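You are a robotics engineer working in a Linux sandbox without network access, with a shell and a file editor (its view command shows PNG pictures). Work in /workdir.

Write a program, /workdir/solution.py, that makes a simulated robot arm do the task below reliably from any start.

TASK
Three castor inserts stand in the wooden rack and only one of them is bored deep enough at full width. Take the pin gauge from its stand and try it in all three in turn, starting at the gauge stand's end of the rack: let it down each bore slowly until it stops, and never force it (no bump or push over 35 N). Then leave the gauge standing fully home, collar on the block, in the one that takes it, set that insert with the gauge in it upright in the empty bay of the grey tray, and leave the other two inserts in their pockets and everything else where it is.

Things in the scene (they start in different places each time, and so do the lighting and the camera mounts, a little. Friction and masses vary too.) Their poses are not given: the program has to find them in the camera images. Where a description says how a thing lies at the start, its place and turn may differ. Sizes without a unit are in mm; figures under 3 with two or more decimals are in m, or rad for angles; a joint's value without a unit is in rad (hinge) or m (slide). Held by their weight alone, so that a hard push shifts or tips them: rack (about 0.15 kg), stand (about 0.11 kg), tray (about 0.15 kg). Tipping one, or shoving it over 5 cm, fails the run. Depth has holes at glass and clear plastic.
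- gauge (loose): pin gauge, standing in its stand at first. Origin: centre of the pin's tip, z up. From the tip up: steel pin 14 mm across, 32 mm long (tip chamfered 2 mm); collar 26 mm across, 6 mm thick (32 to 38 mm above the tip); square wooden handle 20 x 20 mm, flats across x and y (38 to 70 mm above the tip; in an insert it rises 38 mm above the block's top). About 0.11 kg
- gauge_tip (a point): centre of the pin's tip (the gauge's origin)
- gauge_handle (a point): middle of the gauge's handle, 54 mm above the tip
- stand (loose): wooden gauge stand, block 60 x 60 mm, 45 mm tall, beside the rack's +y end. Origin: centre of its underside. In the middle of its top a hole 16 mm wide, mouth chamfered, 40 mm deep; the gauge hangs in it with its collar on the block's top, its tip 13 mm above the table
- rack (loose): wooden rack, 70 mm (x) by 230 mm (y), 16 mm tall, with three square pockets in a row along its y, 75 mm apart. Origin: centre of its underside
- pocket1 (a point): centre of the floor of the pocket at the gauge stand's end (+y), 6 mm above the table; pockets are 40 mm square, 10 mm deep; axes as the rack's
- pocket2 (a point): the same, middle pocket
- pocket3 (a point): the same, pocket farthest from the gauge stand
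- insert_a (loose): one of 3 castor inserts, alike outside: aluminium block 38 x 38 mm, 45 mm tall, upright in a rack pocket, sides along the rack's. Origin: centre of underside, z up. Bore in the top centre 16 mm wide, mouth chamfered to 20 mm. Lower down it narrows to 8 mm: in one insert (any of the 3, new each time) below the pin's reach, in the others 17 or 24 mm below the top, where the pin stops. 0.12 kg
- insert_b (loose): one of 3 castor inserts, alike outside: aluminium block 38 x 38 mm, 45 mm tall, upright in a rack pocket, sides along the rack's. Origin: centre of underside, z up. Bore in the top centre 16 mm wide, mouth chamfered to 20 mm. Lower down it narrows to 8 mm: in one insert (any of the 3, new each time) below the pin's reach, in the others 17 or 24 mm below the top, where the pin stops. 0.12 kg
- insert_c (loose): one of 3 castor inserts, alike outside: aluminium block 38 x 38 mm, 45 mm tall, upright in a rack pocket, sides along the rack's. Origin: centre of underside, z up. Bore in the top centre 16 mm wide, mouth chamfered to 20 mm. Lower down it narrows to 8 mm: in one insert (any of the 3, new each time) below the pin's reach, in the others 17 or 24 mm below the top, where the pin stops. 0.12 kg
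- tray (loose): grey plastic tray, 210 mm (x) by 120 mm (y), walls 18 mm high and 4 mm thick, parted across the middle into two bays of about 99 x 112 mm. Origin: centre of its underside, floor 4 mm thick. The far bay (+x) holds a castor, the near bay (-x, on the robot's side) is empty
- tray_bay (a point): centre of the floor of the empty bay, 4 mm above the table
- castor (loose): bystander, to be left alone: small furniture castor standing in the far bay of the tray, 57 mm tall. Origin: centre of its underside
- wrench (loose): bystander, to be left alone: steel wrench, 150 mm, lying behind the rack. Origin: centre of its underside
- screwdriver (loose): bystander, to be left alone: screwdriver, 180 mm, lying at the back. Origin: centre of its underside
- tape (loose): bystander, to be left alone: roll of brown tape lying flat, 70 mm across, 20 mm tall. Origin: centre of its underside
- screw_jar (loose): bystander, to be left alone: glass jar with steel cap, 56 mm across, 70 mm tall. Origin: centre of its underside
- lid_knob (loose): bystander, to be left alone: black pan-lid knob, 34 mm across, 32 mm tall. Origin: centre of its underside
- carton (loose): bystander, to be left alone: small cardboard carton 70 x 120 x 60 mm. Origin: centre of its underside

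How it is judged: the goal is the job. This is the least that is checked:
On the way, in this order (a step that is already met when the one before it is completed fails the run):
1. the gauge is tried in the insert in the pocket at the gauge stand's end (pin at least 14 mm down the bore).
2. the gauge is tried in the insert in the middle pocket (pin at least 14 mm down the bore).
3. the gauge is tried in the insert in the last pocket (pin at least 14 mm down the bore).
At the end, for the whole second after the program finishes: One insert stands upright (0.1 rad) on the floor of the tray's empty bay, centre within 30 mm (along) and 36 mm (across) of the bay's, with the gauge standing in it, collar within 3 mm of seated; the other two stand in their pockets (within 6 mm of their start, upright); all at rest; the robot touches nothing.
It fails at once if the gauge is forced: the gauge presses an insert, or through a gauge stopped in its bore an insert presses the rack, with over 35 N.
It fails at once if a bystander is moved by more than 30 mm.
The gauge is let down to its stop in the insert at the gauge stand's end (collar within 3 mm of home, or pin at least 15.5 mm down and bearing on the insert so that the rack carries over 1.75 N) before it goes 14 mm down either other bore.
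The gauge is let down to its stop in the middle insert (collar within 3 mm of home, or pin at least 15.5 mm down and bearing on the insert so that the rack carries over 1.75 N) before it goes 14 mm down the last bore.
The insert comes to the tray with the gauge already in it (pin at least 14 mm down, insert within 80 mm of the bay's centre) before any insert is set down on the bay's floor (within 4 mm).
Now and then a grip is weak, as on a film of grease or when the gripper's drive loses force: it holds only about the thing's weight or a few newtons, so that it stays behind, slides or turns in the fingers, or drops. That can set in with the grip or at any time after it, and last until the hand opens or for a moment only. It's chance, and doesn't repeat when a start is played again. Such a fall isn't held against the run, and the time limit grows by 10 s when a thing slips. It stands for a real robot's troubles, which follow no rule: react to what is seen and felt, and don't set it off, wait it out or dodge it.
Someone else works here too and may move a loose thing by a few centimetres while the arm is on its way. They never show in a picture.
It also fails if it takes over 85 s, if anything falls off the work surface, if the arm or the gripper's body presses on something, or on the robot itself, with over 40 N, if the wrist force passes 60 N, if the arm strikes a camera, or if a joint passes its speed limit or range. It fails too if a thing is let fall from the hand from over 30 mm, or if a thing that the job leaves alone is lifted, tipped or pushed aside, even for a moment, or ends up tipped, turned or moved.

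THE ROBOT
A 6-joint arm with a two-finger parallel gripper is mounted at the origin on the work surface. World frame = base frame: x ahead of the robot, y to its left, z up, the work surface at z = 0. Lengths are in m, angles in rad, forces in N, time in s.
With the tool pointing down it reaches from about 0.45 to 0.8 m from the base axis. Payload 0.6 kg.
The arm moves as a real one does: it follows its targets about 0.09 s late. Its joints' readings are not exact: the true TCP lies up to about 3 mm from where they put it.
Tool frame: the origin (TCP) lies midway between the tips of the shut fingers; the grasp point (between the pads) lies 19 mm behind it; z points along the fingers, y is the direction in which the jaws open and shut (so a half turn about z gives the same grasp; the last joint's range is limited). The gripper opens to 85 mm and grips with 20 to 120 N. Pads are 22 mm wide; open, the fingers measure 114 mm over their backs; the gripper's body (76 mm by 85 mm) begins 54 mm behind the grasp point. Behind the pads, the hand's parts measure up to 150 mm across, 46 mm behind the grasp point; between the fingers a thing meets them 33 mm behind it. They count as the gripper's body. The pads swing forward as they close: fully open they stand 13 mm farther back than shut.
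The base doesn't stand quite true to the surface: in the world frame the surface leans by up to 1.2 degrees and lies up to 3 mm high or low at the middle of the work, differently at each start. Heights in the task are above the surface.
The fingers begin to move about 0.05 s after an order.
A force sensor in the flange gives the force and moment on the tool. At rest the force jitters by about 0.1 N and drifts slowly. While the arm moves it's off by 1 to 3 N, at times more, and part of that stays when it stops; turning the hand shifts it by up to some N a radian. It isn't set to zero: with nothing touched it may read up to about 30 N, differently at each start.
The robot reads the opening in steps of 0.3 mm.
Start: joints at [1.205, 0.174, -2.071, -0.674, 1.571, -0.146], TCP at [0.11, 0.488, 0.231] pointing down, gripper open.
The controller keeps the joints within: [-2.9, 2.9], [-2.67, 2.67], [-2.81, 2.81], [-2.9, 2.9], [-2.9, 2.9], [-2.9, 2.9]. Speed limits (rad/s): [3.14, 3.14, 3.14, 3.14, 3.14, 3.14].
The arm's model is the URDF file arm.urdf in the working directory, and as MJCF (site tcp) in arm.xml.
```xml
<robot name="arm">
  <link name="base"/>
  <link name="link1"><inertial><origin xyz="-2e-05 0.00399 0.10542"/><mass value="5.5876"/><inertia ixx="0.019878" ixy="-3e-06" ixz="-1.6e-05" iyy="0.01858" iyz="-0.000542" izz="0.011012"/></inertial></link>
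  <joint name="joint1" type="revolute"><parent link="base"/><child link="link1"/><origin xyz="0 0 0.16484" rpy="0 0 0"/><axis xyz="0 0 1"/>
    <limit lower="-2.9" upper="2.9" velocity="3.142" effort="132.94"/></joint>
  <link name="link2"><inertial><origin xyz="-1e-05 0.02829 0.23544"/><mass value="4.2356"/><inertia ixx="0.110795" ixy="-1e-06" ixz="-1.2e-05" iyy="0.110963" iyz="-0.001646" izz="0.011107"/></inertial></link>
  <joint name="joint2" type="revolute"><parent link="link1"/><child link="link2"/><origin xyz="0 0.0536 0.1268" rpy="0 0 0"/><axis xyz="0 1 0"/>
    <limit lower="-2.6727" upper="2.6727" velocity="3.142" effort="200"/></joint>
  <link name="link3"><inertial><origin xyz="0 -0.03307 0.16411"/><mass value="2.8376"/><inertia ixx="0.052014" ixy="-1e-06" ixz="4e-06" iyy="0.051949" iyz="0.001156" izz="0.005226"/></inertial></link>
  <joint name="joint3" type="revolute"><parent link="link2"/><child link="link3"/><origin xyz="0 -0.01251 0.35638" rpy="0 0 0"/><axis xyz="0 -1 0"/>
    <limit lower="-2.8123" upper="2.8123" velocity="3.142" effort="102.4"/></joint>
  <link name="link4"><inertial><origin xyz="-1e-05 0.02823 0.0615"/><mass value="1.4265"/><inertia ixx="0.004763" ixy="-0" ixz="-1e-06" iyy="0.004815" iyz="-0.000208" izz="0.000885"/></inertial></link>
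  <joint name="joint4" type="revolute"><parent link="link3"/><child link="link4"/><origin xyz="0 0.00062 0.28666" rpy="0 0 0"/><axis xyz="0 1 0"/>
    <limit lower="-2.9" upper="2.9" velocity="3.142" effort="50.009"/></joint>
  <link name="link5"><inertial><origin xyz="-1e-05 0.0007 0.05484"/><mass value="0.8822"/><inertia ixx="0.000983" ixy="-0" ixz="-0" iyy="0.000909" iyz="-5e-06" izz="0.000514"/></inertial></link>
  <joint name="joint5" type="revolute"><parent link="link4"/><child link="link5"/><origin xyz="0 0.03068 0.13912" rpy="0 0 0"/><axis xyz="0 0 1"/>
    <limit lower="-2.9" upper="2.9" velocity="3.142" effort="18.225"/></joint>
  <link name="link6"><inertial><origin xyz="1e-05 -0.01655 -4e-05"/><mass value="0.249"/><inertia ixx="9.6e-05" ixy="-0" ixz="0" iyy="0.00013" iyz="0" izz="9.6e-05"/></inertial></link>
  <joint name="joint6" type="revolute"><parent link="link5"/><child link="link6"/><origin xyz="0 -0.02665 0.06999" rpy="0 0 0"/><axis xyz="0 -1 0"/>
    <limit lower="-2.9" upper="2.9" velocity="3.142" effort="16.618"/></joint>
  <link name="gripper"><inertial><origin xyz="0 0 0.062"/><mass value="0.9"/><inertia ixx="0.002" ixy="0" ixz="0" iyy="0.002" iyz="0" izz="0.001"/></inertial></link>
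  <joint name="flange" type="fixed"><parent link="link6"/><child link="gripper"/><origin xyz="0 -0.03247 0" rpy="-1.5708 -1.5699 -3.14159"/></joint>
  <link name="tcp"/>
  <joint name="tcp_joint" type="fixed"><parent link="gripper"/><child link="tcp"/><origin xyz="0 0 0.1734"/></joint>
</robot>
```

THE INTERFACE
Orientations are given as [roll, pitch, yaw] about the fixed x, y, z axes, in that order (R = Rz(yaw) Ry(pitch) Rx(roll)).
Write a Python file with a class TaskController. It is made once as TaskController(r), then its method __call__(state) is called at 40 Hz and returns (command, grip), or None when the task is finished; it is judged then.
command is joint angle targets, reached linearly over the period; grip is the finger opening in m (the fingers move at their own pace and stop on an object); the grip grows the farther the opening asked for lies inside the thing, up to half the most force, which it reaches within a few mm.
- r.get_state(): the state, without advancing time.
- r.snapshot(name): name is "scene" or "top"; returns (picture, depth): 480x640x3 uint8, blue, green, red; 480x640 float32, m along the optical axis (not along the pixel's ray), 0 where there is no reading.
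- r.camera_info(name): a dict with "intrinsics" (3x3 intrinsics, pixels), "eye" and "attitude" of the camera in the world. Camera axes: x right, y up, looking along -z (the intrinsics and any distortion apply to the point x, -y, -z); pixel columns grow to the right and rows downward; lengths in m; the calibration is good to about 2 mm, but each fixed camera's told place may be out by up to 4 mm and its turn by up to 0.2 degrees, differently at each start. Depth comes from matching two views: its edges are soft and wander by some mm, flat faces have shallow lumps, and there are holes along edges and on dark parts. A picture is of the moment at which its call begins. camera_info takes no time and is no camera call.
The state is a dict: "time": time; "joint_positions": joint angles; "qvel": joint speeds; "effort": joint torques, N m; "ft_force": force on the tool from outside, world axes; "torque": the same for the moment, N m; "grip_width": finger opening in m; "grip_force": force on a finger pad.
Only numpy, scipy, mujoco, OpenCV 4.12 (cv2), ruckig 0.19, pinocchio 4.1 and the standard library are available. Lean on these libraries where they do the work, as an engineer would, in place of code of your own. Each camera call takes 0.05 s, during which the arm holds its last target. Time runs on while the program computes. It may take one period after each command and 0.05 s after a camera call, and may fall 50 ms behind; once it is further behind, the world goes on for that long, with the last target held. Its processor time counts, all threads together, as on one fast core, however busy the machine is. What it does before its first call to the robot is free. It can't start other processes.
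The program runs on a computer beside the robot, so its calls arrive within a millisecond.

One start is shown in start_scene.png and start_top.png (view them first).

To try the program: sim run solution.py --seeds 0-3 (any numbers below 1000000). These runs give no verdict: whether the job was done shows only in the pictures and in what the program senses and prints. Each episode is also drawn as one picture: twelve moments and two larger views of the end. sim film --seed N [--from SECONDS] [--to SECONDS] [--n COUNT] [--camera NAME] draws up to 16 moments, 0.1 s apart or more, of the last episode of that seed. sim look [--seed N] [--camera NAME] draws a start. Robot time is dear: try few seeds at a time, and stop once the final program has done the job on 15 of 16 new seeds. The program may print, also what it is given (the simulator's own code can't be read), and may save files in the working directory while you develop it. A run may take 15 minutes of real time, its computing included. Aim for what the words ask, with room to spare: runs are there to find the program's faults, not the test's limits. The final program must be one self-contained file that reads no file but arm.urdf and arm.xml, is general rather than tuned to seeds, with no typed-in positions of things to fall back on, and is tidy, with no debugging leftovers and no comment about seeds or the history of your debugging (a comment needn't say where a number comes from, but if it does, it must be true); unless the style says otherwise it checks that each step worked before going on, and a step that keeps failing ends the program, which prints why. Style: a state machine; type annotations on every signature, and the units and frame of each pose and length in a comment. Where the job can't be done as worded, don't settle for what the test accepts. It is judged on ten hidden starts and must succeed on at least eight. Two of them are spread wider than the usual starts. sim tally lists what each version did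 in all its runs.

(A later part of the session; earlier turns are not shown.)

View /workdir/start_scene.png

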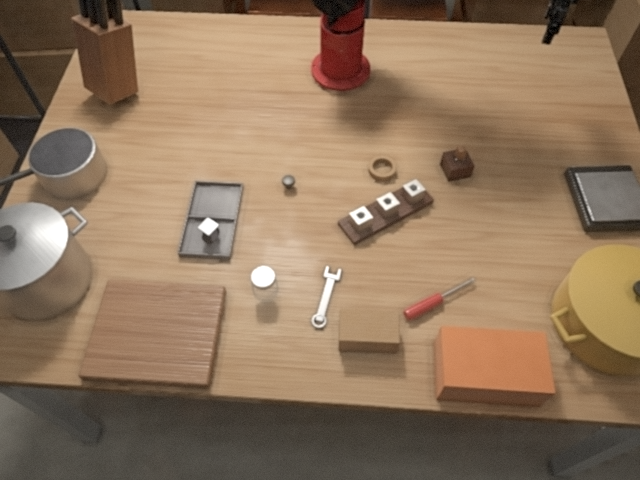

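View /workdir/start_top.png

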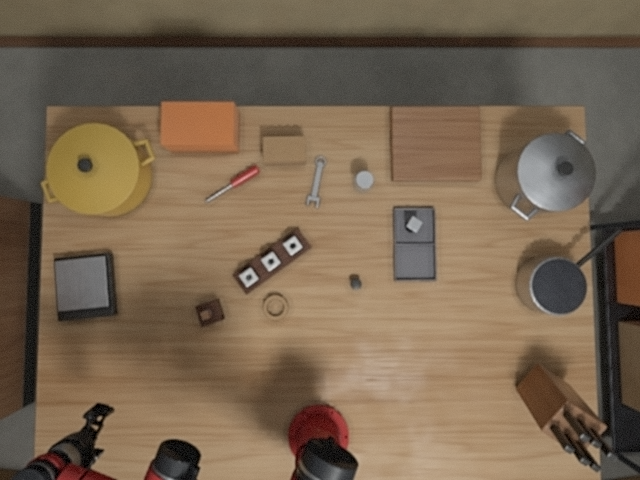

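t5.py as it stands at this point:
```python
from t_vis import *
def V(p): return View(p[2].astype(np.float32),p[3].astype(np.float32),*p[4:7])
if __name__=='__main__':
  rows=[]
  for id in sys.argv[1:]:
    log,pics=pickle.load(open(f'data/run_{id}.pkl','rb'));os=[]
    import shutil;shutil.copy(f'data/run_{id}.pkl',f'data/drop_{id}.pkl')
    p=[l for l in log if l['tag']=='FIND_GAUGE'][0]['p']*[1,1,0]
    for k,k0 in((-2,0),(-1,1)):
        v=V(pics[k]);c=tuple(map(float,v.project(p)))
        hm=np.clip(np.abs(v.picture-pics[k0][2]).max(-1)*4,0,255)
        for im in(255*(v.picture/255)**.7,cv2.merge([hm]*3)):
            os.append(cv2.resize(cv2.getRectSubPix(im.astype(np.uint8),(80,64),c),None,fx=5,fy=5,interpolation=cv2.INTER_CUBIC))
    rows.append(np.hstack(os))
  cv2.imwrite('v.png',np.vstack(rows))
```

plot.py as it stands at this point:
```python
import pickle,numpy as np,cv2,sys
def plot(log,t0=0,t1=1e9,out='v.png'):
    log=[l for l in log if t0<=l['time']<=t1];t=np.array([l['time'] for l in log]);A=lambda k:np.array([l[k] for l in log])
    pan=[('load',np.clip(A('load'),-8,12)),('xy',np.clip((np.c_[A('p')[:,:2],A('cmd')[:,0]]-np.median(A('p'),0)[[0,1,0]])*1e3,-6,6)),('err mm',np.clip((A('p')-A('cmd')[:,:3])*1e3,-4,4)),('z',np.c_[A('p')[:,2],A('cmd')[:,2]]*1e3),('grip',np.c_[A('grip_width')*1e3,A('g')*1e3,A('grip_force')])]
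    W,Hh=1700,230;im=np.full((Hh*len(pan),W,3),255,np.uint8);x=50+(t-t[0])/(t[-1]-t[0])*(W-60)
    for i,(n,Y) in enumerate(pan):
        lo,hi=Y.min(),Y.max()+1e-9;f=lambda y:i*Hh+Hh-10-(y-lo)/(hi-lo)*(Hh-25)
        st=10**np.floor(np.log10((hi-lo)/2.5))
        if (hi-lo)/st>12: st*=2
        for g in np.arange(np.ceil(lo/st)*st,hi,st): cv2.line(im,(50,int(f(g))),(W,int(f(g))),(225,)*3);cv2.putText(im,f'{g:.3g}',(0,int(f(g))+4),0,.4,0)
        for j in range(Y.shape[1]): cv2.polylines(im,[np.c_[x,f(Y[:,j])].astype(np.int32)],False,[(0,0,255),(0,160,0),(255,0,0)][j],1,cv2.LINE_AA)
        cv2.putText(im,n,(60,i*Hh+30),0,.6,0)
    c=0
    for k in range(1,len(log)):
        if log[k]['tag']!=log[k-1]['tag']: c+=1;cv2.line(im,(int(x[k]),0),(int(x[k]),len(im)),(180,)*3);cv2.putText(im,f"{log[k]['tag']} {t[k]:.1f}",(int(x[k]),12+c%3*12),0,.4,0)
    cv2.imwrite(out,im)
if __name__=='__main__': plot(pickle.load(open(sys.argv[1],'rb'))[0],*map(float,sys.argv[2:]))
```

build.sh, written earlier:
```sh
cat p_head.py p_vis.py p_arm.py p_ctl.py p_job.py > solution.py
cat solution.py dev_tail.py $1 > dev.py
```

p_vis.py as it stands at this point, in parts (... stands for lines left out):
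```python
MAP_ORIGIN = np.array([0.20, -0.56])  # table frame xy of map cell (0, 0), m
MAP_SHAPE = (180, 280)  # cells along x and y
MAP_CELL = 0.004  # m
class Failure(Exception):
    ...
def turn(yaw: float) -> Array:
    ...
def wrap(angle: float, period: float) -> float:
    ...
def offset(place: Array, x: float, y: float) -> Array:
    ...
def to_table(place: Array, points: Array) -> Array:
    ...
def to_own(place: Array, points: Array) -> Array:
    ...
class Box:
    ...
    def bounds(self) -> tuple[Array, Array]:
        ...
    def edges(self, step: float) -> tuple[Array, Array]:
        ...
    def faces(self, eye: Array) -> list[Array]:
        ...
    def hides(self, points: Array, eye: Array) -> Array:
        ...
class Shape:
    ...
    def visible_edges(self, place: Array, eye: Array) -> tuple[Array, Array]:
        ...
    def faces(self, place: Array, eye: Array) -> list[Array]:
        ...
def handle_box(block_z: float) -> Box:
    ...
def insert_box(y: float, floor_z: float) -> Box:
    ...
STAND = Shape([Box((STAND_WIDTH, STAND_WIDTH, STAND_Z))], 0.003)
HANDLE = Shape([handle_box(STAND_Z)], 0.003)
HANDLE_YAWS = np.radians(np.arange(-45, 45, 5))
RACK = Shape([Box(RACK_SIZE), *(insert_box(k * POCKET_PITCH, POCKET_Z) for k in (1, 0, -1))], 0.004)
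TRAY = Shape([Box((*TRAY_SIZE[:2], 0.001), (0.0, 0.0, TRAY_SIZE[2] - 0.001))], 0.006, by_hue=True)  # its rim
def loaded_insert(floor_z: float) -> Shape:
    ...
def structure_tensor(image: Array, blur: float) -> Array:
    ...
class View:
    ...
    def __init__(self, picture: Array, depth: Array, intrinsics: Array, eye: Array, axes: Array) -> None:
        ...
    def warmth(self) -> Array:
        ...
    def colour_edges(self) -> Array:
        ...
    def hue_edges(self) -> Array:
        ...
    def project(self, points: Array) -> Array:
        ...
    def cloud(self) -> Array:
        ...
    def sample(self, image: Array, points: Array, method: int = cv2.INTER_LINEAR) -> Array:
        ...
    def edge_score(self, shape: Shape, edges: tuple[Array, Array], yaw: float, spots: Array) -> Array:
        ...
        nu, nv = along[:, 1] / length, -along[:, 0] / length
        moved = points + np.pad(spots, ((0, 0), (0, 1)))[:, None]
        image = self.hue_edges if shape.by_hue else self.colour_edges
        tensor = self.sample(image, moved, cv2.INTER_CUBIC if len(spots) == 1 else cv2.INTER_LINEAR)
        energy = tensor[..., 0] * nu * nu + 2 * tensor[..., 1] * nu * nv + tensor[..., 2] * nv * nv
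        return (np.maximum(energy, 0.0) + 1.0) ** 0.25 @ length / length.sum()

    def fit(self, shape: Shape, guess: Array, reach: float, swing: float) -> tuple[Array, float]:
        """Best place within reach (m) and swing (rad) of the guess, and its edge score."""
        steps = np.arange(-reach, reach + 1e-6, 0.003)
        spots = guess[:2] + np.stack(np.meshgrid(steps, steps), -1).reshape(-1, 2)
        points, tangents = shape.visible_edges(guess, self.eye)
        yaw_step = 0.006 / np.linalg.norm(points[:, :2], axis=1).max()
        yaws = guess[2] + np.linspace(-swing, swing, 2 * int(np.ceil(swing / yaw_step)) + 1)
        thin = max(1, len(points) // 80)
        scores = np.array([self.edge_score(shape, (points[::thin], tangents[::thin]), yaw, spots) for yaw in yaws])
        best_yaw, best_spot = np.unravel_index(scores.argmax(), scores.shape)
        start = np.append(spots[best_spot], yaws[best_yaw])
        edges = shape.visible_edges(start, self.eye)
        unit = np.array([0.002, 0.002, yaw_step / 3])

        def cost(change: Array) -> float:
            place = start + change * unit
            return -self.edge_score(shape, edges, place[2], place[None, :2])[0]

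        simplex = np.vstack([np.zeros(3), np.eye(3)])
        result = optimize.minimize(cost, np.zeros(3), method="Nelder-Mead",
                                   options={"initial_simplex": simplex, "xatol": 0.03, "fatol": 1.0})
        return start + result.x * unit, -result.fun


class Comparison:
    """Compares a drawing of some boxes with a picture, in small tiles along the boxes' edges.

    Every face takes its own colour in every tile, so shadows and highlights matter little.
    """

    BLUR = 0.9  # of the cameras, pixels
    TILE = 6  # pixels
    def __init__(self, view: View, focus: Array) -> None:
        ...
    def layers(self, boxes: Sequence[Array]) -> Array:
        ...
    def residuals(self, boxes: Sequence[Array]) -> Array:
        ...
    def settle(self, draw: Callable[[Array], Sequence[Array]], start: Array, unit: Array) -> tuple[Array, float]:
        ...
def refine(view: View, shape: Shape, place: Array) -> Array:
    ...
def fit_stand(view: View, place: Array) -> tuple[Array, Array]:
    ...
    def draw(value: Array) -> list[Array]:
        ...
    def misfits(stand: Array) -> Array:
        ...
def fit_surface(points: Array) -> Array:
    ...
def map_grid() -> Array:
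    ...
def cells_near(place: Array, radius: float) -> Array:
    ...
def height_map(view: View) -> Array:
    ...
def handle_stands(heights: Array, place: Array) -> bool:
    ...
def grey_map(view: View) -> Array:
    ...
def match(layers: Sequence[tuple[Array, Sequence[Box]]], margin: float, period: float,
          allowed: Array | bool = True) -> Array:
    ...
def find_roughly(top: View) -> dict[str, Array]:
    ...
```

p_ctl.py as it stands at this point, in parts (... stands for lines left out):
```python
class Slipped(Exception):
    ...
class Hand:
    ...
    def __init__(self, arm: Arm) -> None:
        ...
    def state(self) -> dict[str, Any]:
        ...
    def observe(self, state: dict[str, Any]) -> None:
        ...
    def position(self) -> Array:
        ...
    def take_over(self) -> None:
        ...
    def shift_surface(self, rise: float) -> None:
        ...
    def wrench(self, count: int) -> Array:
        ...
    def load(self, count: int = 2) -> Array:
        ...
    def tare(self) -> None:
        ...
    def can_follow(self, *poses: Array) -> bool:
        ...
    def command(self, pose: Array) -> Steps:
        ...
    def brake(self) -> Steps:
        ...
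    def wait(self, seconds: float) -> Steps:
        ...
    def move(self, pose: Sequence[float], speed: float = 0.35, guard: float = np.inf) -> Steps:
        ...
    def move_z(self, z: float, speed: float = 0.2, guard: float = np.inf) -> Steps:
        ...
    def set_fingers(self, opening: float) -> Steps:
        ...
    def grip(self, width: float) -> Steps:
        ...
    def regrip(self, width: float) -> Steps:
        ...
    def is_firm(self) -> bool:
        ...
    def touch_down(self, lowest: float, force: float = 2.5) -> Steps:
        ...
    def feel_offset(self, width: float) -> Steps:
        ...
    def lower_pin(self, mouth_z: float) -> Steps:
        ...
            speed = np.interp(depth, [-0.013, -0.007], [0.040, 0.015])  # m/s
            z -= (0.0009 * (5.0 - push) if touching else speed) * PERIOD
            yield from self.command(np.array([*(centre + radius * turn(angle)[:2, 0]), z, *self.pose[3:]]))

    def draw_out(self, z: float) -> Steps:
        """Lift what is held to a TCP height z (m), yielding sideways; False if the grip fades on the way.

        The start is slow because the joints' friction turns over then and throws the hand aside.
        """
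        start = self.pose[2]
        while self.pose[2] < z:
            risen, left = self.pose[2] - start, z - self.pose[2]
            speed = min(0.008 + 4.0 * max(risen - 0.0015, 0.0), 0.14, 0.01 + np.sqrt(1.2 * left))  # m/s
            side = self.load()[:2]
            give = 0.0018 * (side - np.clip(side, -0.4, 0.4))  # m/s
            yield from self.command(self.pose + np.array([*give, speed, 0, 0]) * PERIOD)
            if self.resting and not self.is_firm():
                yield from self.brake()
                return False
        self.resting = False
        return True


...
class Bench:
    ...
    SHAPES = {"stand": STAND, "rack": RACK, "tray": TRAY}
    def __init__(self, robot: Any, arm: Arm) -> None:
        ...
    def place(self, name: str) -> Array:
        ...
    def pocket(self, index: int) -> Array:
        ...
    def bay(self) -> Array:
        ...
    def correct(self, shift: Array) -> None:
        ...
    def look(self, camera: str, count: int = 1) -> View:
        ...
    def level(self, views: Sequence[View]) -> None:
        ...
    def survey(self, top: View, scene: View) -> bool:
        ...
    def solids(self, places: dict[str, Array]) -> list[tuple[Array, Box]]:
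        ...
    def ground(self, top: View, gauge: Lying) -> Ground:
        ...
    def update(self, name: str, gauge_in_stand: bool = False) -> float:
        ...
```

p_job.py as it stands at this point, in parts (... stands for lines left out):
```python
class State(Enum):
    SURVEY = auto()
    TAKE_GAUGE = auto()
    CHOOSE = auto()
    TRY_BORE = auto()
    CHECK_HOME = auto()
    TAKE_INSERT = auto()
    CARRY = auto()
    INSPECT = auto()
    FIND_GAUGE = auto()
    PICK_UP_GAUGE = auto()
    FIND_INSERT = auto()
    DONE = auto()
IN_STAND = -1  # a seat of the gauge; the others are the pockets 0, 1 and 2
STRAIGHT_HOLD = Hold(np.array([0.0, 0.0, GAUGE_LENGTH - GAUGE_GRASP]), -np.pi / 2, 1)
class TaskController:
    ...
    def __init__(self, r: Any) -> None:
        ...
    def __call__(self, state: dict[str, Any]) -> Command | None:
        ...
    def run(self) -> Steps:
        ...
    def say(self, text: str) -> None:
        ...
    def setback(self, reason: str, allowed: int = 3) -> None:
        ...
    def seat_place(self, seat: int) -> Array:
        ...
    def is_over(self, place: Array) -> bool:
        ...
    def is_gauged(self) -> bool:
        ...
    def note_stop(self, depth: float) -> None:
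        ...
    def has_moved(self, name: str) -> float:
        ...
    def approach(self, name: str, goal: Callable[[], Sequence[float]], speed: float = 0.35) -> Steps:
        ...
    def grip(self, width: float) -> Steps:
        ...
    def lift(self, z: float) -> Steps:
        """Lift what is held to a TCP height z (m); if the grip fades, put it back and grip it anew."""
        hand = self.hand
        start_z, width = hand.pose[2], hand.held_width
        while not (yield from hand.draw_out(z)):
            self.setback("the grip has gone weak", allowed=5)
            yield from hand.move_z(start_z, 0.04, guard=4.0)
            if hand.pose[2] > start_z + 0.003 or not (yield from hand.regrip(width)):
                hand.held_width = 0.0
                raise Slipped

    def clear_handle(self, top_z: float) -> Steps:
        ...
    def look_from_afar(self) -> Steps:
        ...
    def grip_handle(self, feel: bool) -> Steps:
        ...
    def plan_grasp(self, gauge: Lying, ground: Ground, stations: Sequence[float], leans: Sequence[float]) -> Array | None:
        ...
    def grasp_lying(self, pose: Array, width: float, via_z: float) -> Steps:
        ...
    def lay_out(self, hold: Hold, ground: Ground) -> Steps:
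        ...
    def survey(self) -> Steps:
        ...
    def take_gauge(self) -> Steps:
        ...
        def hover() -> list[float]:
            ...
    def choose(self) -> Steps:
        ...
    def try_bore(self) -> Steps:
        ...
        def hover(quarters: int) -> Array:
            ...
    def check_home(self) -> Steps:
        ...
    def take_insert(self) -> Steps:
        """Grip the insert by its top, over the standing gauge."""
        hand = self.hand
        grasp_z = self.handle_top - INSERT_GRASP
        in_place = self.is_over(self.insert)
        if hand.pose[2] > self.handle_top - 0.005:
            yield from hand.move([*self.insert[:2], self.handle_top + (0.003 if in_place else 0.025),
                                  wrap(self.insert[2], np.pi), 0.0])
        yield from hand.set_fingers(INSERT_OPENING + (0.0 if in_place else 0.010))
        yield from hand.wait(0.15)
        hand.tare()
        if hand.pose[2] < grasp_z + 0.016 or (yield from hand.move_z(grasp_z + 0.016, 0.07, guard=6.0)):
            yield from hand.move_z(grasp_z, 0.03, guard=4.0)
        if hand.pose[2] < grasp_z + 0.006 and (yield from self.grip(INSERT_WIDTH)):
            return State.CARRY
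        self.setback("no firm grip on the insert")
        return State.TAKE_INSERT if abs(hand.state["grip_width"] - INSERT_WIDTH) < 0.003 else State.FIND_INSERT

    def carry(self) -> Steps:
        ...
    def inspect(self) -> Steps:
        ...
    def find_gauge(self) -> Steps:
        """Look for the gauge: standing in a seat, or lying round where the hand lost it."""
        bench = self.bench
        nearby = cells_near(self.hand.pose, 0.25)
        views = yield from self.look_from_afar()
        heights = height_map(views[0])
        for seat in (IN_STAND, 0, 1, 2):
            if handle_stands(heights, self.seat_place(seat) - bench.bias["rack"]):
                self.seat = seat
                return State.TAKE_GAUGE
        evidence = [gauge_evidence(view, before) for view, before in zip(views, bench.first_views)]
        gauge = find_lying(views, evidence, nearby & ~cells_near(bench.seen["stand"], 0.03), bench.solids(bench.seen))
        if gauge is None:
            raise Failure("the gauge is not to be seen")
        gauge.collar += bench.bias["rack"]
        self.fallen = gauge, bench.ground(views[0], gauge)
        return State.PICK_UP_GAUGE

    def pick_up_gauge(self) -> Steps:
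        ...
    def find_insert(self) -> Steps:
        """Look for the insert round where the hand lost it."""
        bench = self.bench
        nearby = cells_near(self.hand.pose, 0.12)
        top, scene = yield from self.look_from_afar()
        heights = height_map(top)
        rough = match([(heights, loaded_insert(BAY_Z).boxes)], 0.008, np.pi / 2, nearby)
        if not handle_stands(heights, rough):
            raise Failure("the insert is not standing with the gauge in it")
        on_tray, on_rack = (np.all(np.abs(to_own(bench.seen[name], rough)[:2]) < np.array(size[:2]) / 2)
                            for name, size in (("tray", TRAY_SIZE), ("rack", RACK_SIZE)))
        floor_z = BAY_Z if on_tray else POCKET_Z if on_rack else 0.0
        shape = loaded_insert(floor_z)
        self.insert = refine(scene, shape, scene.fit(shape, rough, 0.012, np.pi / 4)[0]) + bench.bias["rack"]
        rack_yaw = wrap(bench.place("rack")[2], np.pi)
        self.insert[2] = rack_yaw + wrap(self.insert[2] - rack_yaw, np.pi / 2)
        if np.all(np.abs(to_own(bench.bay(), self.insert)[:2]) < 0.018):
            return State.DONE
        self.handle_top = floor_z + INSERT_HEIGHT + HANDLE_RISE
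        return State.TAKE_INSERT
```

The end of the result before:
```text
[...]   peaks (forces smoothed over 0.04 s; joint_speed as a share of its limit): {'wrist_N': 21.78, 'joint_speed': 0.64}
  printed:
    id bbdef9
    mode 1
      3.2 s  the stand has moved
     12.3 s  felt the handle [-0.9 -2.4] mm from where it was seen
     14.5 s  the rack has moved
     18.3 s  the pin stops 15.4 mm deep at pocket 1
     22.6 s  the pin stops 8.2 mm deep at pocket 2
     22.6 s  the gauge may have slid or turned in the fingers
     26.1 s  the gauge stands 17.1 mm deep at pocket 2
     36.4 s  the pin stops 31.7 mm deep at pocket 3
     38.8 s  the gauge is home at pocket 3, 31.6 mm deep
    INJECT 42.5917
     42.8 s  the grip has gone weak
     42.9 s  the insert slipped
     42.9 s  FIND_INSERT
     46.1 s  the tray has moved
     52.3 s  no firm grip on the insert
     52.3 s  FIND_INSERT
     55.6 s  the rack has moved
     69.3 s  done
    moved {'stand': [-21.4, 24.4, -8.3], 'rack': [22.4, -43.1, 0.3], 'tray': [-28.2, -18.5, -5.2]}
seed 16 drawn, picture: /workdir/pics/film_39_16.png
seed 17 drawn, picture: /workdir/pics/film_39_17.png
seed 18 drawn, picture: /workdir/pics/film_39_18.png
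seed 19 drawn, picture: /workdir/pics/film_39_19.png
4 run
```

```bash
cd /workdir; cat > t9.py <<'E'
from t5 import *
rows=[]
for id in sys.argv[1:]:
    log,pics=pickle.load(open(f'data/run_{id}.pkl','rb'))
    p=[l for l in log if l['tag']=='FIND_INSER'][0]['p']*[1,1,0]+[0,0,.03]
    for k in [i for i,x in enumerate(pics) if x[1]=='top'][1:]:
        r=[]
        for j in(k,k+1):
            v=V(pics[j]);c=tuple(map(float,v.project(p)))
            r.append(cv2.resize(cv2.getRectSubPix((255*(v.picture/255)**.7).astype(np.uint8),(110,70),c),None,fx=6,fy=6,interpolation=cv2.INTER_CUBIC))
        rows.append(np.hstack(r))
cv2.imwrite('v2.png',np.vstack(rows))
E
python t9.py d94987 bbdef9; python plot.py data/run_bbdef9.pkl 41 54; cp v.png v3.png;  python plot.py data/run_723000.pkl 21.2 26.6
```

View /workdir/v2.png

View /workdir/v3.png

View /workdir/v.png

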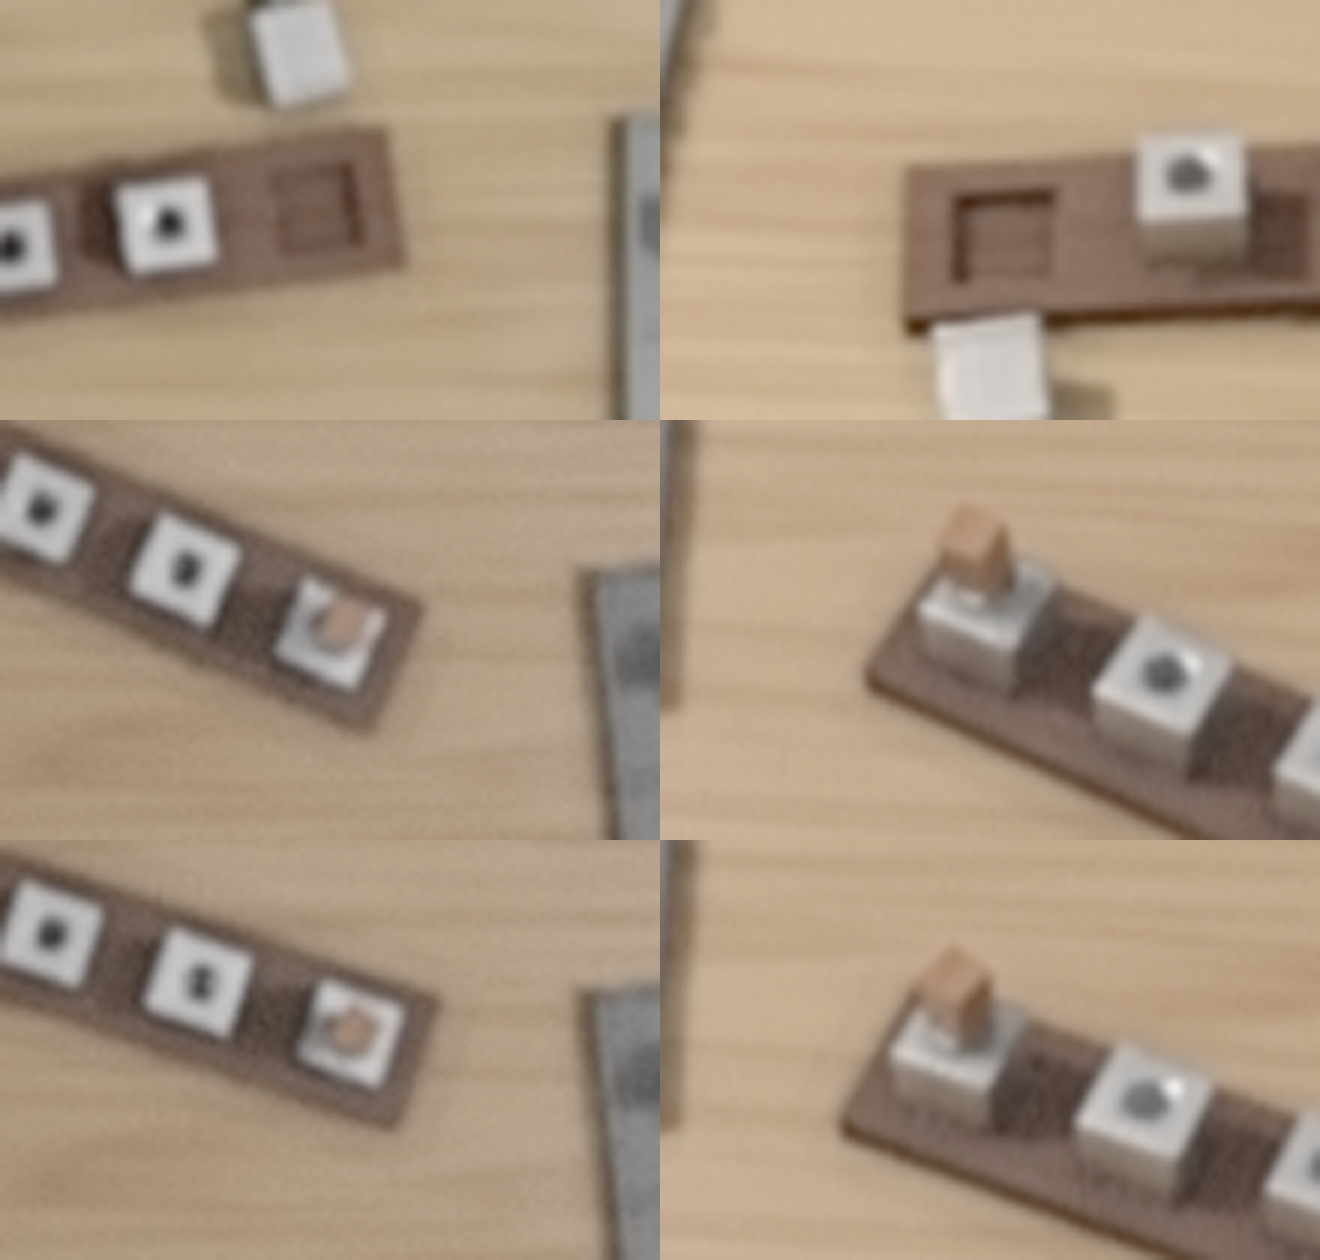

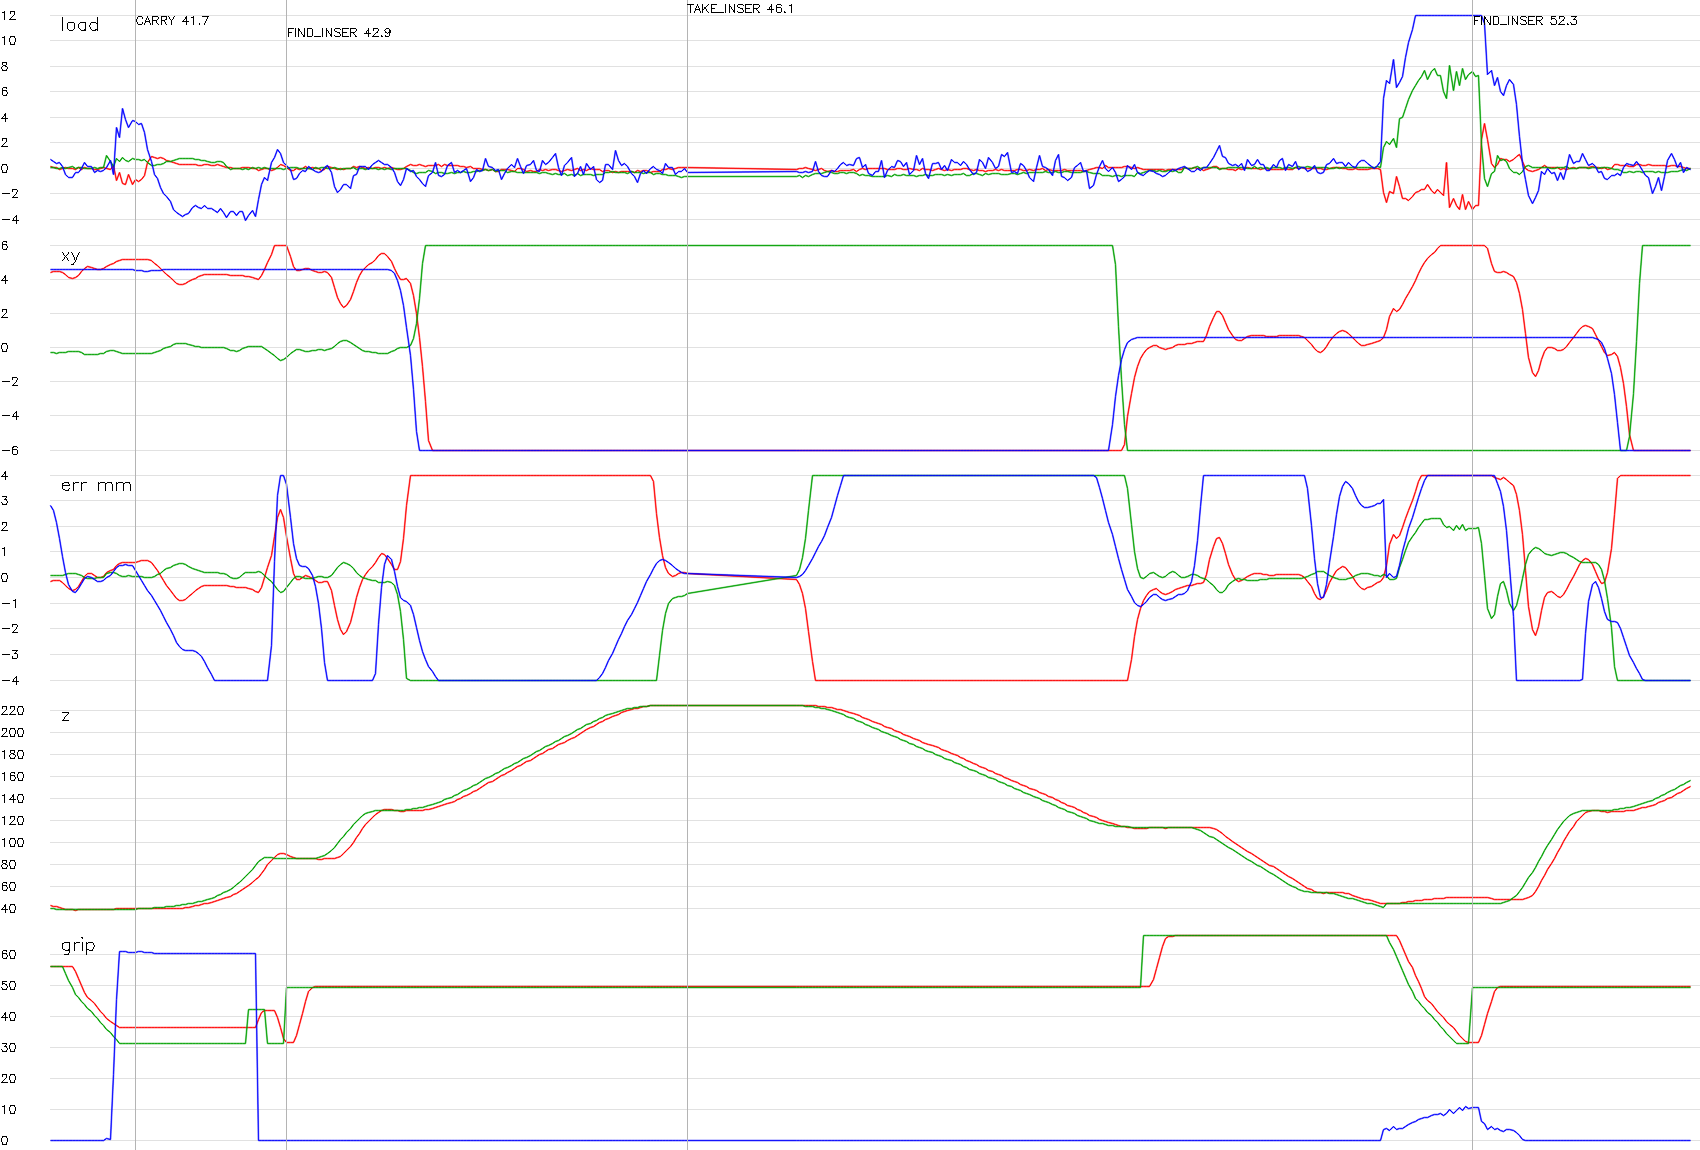

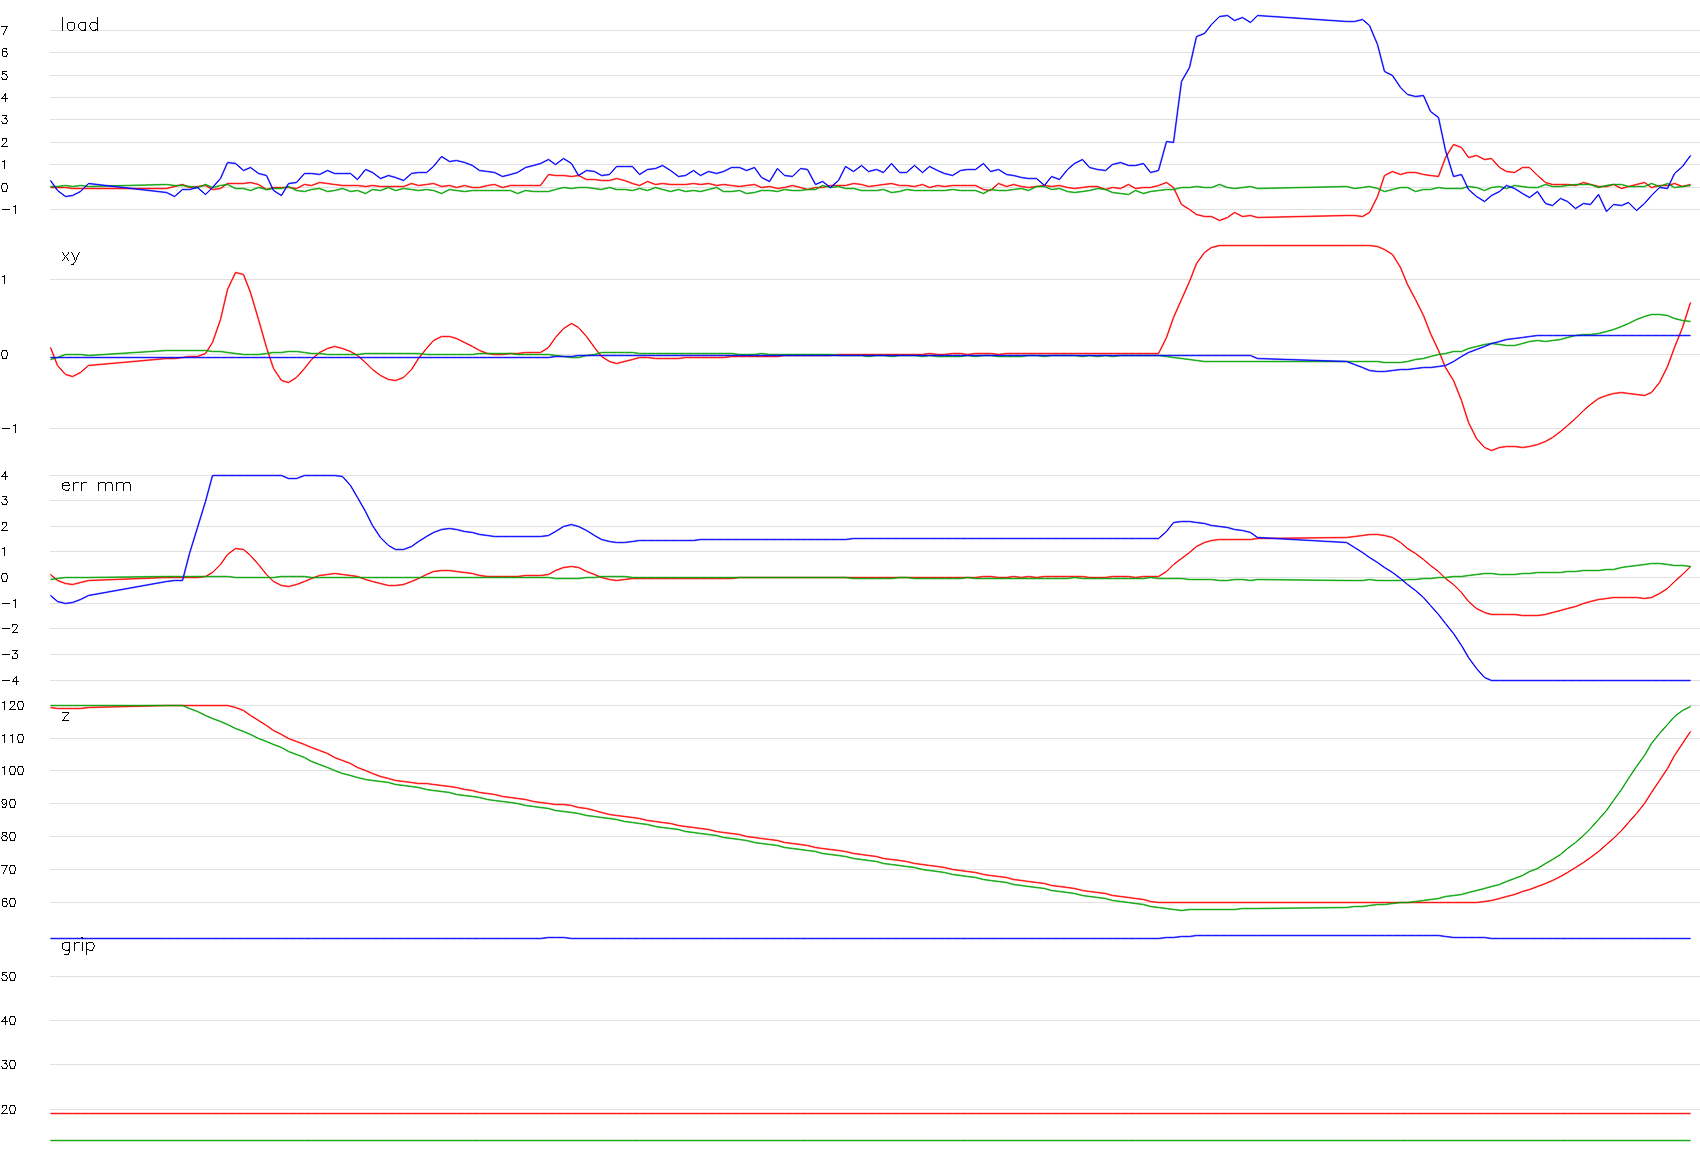

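```bash
cd /workdir; cat > t10.py <<'E'
from t5 import *
np.set_printoptions(suppress=True,precision=1,linewidth=220)
R={}
for id in('d94987','723000','43e26c','bbdef9','fdd528','807ace','b2766a'):
    log,pics=pickle.load(open(f'data/run_{id}.pkl','rb'))
    z=np.array([l['cmd'][2] for l in log])
    for i in range(1,len(log)-45):
        if abs(z[i+1]-z[i]-.0002)<1e-6 and abs(z[i]-z[i-1]-.0002)>1e-6 and z[i+40]-z[i]>.03:
            c=log[i]['cmd'][:2];u=c/np.linalg.norm(c);S=log[i:i+45]
            kind='insert' if log[i+2]['tag']=='CARRY' else 'bore' if log[i]['load'][2]>4.5 else 'grip'
            e=[np.interp(np.array([0,1,2,3,4,6,10,15,25,35])/1e3,[l['cmd'][2]-z[i] for l in S],[(l['p']-l['cmd'][:3])[:2]@w*1e3 for l in S]) for w in(u,[-u[1],u[0]])]
            R.setdefault(kind,[]).append(e)
for k,v in R.items(): print(k,len(v),np.mean(v,0),np.std(v,0),sep='\n')
for id in('bbdef9','723000','43e26c'):
  log,pics=pickle.load(open(f'data/run_{id}.pkl','rb'))
  p=[l for l in log if l['tag']=='FIND_INSER'][0]['p']
  for k in [i for i,x in enumerate(pics) if x[1]=='top'][1:]:
    top,sc=V(pics[k]),V(pics[k+1]);r=match([(height_map(top),loaded_insert(BAY_Z).boxes)],.008,np.pi/2,cells_near(p,.12));sh=loaded_insert(.006 if id=='bbdef9' else 0)
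    U=np.array([1e3,1e3,57]);print(id,'rough',r*U,'pocket',offset(pics[k][9]['rack'],0,-.075)*U)
    for v in(top,sc):
        a,c=v.fit(sh,r,.012,np.pi/4);print('   ',a*U,round(c,1),refine(v,sh,a)*U)
E
python t10.py
```

```text
grip
9
[[ 0.3  0.2 -0.4 -0.5 -0.5 -0.4 -0.5 -0.4 -0.5 -0.6]
 [-0.1 -0.1  0.1  0.1  0.1  0.1  0.1  0.1  0.1  0.1]]
[[0.2 0.2 0.1 0.2 0.2 0.1 0.2 0.2 0.1 0.1]
 [0.2 0.2 0.1 0.  0.  0.  0.1 0.1 0.2 0.2]]
bore
16
[[ 1.2  1.5  0.8 -0.  -0.6 -1.1 -1.2 -1.1 -0.9 -0.8]
 [-0.1 -0.2 -0.1  0.   0.1  0.1  0.1  0.1  0.2  0.2]]
[[0.2 0.2 0.3 0.3 0.2 0.4 0.4 0.3 0.1 0.1]
 [0.1 0.1 0.1 0.1 0.1 0.1 0.1 0.1 0.2 0.2]]
insert
11
[[ 0.5  0.6 -0.  -0.5 -0.6 -0.5 -0.4 -0.3 -0.4 -0.5]
 [ 0.1  0.  -0.   0.   0.   0.   0.   0.   0.1  0.1]]
[[0.5 0.4 0.4 0.4 0.3 0.3 0.3 0.2 0.1 0.1]
 [0.4 0.1 0.2 0.3 0.3 0.3 0.3 0.3 0.2 0.2]]
bbdef9 rough [ 600.  -112.   -14.9] pocket [ 597.6 -107.8  -23.6]
    [ 598.4 -108.   -24.1] 4.6 [ 596.4 -108.5  -24.5]
    [ 593.6 -118.    10.2] 2.9 [ 593.6 -117.9   11.3]
bbdef9 rough [ 608.  -120.    14.9] pocket [ 606.5 -116.8  -18.8]
    [ 607.1 -117.7  -18.9] 4.6 [ 606.5 -117.9  -19. ]
    [ 619.4 -125.2    3.3] 3.0 [ 620.8 -125.5    2.2]
723000 rough [ 516.  -216.    14.9] pocket [678.9 -50.7   6.2]
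    [ 527.7 -216.8    0.1] 2.9 [ 526.7 -216.9   -5.5]
    [ 521.6 -216.1   -4.7] 2.9 [ 521.1 -215.6   -4.5]
43e26c rough [ 572.  -104.    14.9] pocket [609.7 -10.   -3.5]
    [ 570.2 -105.5    2.3] 3.5 [ 569.2 -105.5   -0.7]
    [ 572.2 -105.1    5.2] 4.0 [ 572.  -104.1    0.2]
```

```bash
cd /workdir; python - <<'E'
import re
def rep(s,a,b):
    assert a in s,a
    return s.replace(a,b)
s=open('p_vis.py').read()
a=s.index('    def fit(self');b=s.index('class Comparison')
s=s[:a].rstrip()+'''


def fit(views: Sequence[View], shape: Shape, guess: Array, reach: float, swing: float) -> tuple[Array, float]:
    """The place within reach (m) and swing (rad) of a guess at which the edges fit best, and its score."""
    def scores(edges: Sequence[tuple[Array, Array]], yaw: float, spots: Array) -> Array:
        return np.mean([view.edge_score(shape, seen, yaw, spots) for view, seen in zip(views, edges)], 0)

    steps = np.arange(-reach, reach + 1e-6, 0.003)
    spots = guess[:2] + np.stack(np.meshgrid(steps, steps), -1).reshape(-1, 2)
    edges = [shape.visible_edges(guess, view.eye) for view in views]
    thin = max(1, len(edges[0][0]) // 80)
    sparse = [(points[::thin], tangents[::thin]) for points, tangents in edges]
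    yaw_step = 0.006 / np.linalg.norm(edges[0][0][:, :2], axis=1).max()
    yaws = guess[2] + np.linspace(-swing, swing, 2 * int(np.ceil(swing / yaw_step)) + 1)
    table = np.array([scores(sparse, yaw, spots) for yaw in yaws])
    best_yaw, best_spot = np.unravel_index(table.argmax(), table.shape)
    start = np.append(spots[best_spot], yaws[best_yaw])
    edges = [shape.visible_edges(start, view.eye) for view in views]
    unit = np.array([0.002, 0.002, yaw_step / 3])

    def cost(change: Array) -> float:
        place = start + change * unit
        return -scores(edges, place[2], place[None, :2])[0]

    simplex = np.vstack([np.zeros(3), np.eye(3)])
    result = optimize.minimize(cost, np.zeros(3), method="Nelder-Mead",
                               options={"initial_simplex": simplex, "xatol": 0.03, "fatol": 1.0})
    return start + result.x * unit, -result.fun


'''+s[b:]
open('p_vis.py','w').write(s)
s=open('p_ctl.py').read()
s=s.replace("view.fit(","fit([view], ")
a=s.index('        The start is slow because');b=s.index("            if self.resting and not self.is_firm")
s=s[:a]+'''        As the load comes off and the joints' friction turns over, the hand swings towards the
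        base; so the start is slow, and the target leans outwards by as much.
        """
        start = self.pose[2]
        outwards = self.pose[:2] / np.linalg.norm(self.pose[:2])
        swing = 0.0005 + 0.0001 * np.clip(self.load()[2], 0.0, 8.0)  # m
        while self.pose[2] < z:
            risen, left = self.pose[2] - start, z - self.pose[2]
            speed = min(0.008 + 4.0 * max(risen - 0.0015, 0.0), 0.14, 0.01 + np.sqrt(1.2 * left))  # m/s
            load = self.load()
            friction = 0.4 + 0.4 * max(load[2], 0.0)  # N
            give = 0.0018 * (load[:2] - np.clip(load[:2], -friction, friction))  # m/s
            lean = outwards * swing * speed / 0.003 * (0.001 < risen < 0.004)  # m/s
            yield from self.command(self.pose + np.array([*(give + lean), speed, 0, 0]) * PERIOD)
'''+s[b:]
open('p_ctl.py','w').write(s)
s=open('p_job.py').read()
s=rep(s,'''        self.insert = refine(scene, shape, scene.fit(shape, rough, 0.012, np.pi / 4)[0]) + bench.bias["rack"]
''','''        place = fit(views, shape, rough, 0.012, np.pi / 4)[0]
        self.insert = np.mean([refine(view, shape, place) for view in views], 0) + bench.bias["rack"]
        if np.linalg.norm((self.insert - bench.pocket(self.seat))[:2]) < 0.003:
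            self.insert = bench.pocket(self.seat)
''')
s=rep(s,'''        top, scene = yield from self.look_from_afar()
        heights = height_map(top)
''','''        views = yield from self.look_from_afar()
        heights = height_map(views[0])
''')
a=s.index("        if hand.pose[2] < grasp_z + 0.016 or");b=s.index('    def carry')
s=s[:a]+'''        if ((yield from hand.move_z(min(hand.pose[2], grasp_z + 0.016), 0.07, guard=6.0))
                and (yield from hand.move_z(grasp_z, 0.03, guard=4.0))
                and (yield from self.grip(INSERT_WIDTH))):
            return State.CARRY
        self.setback("no firm grip on the insert")
        return State.TAKE_INSERT if abs(hand.state["grip_width"] - INSERT_WIDTH) < 0.003 else State.FIND_INSERT

'''+s[b:]
s=rep(s,'''            yield from hand.move_z(start_z, 0.04, guard=4.0)
            if hand.pose[2] > start_z + 0.003 or''','''            yield from hand.move(start, 0.04, guard=4.0)
            if hand.pose[2] > start[2] + 0.003 or''')
s=rep(s,"start_z, width = hand.pose[2], hand.held_width","start, width = hand.pose, hand.held_width")
open('p_job.py','w').write(s)
E
sed -i 's/v.fit(Bench/fit([v],Bench/' dev_tail.py
cat > t11.py <<'E'
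from t5 import *
np.set_printoptions(suppress=True,precision=1,linewidth=220)
for id in('bbdef9','723000','43e26c'):
  log,pics=pickle.load(open(f'data/run_{id}.pkl','rb'))
  p=[l for l in log if l['tag']=='FIND_INSER'][0]['p']
  for k in [i for i,x in enumerate(pics) if x[1]=='top'][1:]:
    top,sc=V(pics[k]),V(pics[k+1]);r=match([(height_map(top),loaded_insert(BAY_Z).boxes)],.008,np.pi/2,cells_near(p,.12));sh=loaded_insert(.006 if id=='bbdef9' else 0)
    U=np.array([1e3,1e3,57]);a,c=fit([top,sc],sh,r,.012,np.pi/4);print(id,a*U,round(c,1),refine(top,sh,a)*U,refine(sc,sh,a)*U)
E
python t11.py; sh build.sh; sim run dev.py --seeds 17,20-24 | grep -v drawn
```

```text
bbdef9 [ 598.5 -108.3  -23.2] 3.7 [ 596.4 -108.5  -24.5] [ 599.1 -108.2  -21.5]
bbdef9 [ 607.  -117.4  -20.2] 3.8 [ 606.5 -117.9  -19. ] [ 609.1 -117.8  -23. ]
723000 [ 520.1 -216.6   -3.7] 2.9 [ 519.2 -215.7   -2.7] [ 520.9 -215.5   -4.8]
43e26c [ 571.7 -105.4    4.8] 3.7 [ 569.6 -105.4    0.1] [ 571.9 -104.1   -0. ]
seed 17: ran (49.46 s, 3.03 s of it while the program computed)
  peaks (forces smoothed over 0.04 s; joint_speed as a share of its limit): {'wrist_N': 8.6, 'joint_speed': 0.64}
  printed:
    id 723000
     10.6 s  felt the handle [-2.3 -0.5] mm from where it was seen
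     16.1 s  the pin stops 17.2 mm deep at pocket 1
     22.2 s  the pin stops 32.0 mm deep at pocket 2
     27.8 s  the pin stops 24.3 mm deep at pocket 3
     33.8 s  the pin stops 32.1 mm deep at pocket 2
     36.3 s  the gauge is home at pocket 2, 32.3 mm deep
     47.5 s  done
    moved {'stand': [-0.8, -0.0, 0.0], 'rack': [-0.1, 0.1, 0.0], 'tray': [1.4, -0.1, 0.3]}
seed 20: ran (47.5 s, 2.85 s of it while the program computed)
  peaks (forces smoothed over 0.04 s; joint_speed as a share of its limit): {'wrist_N': 10.2, 'joint_speed': 0.64}
  printed:
    id f1ef0d
     10.5 s  felt the handle [-3.1  2.5] mm from where it was seen
     16.0 s  the pin stops 17.6 mm deep at pocket 1
     21.5 s  the pin stops 24.8 mm deep at pocket 2
     27.6 s  the pin stops 32.9 mm deep at pocket 3
     30.0 s  the gauge is home at pocket 3, 33.1 mm deep
     34.1 s  the grip has gone weak
     35.8 s  the insert slipped
     45.4 s  done
    moved {'stand': [-0.3, -0.5, 1.1], 'rack': [1.2, -1.4, 0.2], 'tray': [2.7, 1.6, -0.1]}
seed 21: ran (44.93 s, 3.78 s of it while the program computed)
  peaks (forces smoothed over 0.04 s; joint_speed as a share of its limit): {'wrist_N': 8.77, 'joint_speed': 0.64}
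  printed:
    id ade4de
      0.0 s  the two cameras do not agree
      1.1 s  the two cameras do not agree
     13.3 s  felt the handle [-2.  -0.4] mm from where it was seen
     19.1 s  the pin stops 24.3 mm deep at pocket 1
     24.2 s  the pin stops 17.0 mm deep at pocket 2
     30.2 s  the pin stops 31.4 mm deep at pocket 3
     32.7 s  the gauge is home at pocket 3, 30.9 mm deep
     43.0 s  done
    moved {'stand': [0.1, -0.0, 0.4], 'rack': [0.5, 0.1, -0.1], 'tray': [2.0, 2.3, 0.2]}
seed 22: ran (49.53 s, 3.01 s of it while the program computed)
  peaks (forces smoothed over 0.04 s; joint_speed as a share of its limit): {'wrist_N': 8.4, 'joint_speed': 0.64}
  printed:
    id 2a9b03
     10.5 s  felt the handle [-0.1  0.4] mm from where it was seen
     16.6 s  the pin stops 24.2 mm deep at pocket 1
     22.6 s  the pin stops 32.1 mm deep at pocket 2
     27.8 s  the pin stops 17.4 mm deep at pocket 3
     33.8 s  the pin stops 32.1 mm deep at pocket 2
     36.1 s  the gauge is home at pocket 2, 32.1 mm deep
     47.6 s  done
    moved {'stand': [0.0, 0.3, -0.7], 'rack': [0.0, -0.3, -0.0], 'tray': [1.5, -0.6, 1.5]}
seed 23: ran (42.58 s, 2.43 s of it while the program computed)
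  peaks (forces smoothed over 0.04 s; joint_speed as a share of its limit): {'wrist_N': 7.93, 'joint_speed': 0.64}
  printed:
    id 80eb91
     10.4 s  felt the handle [-1.   0.5] mm from where it was seen
     16.4 s  the pin stops 24.4 mm deep at pocket 1
     21.5 s  the pin stops 17.5 mm deep at pocket 2
     27.6 s  the pin stops 32.4 mm deep at pocket 3
     30.1 s  the gauge is home at pocket 3, 32.6 mm deep
     40.8 s  done
    moved {'stand': [-0.3, 0.2, -0.0], 'rack': [-0.4, -1.4, -0.1], 'tray': [2.9, 3.2, -0.2]}
seed 24: ran (41.08 s, 2.48 s of it while the program computed)
  peaks (forces smoothed over 0.04 s; joint_speed as a share of its limit): {'wrist_N': 10.42, 'joint_speed': 0.64}
  printed:
    id 86422e
     10.0 s  felt the handle [ 1.4 -1.5] mm from where it was seen
     15.4 s  the pin stops 17.3 mm deep at pocket 1
     20.9 s  the pin stops 24.5 mm deep at pocket 2
     27.0 s  the pin stops 32.4 mm deep at pocket 3
     29.4 s  the gauge is home at pocket 3, 32.6 mm deep
     39.2 s  done
    moved {'stand': [-0.1, -0.2, -0.0], 'rack': [-0.2, -0.2, -0.2], 'tray': [1.1, -1.6, -0.7]}
6 run
```

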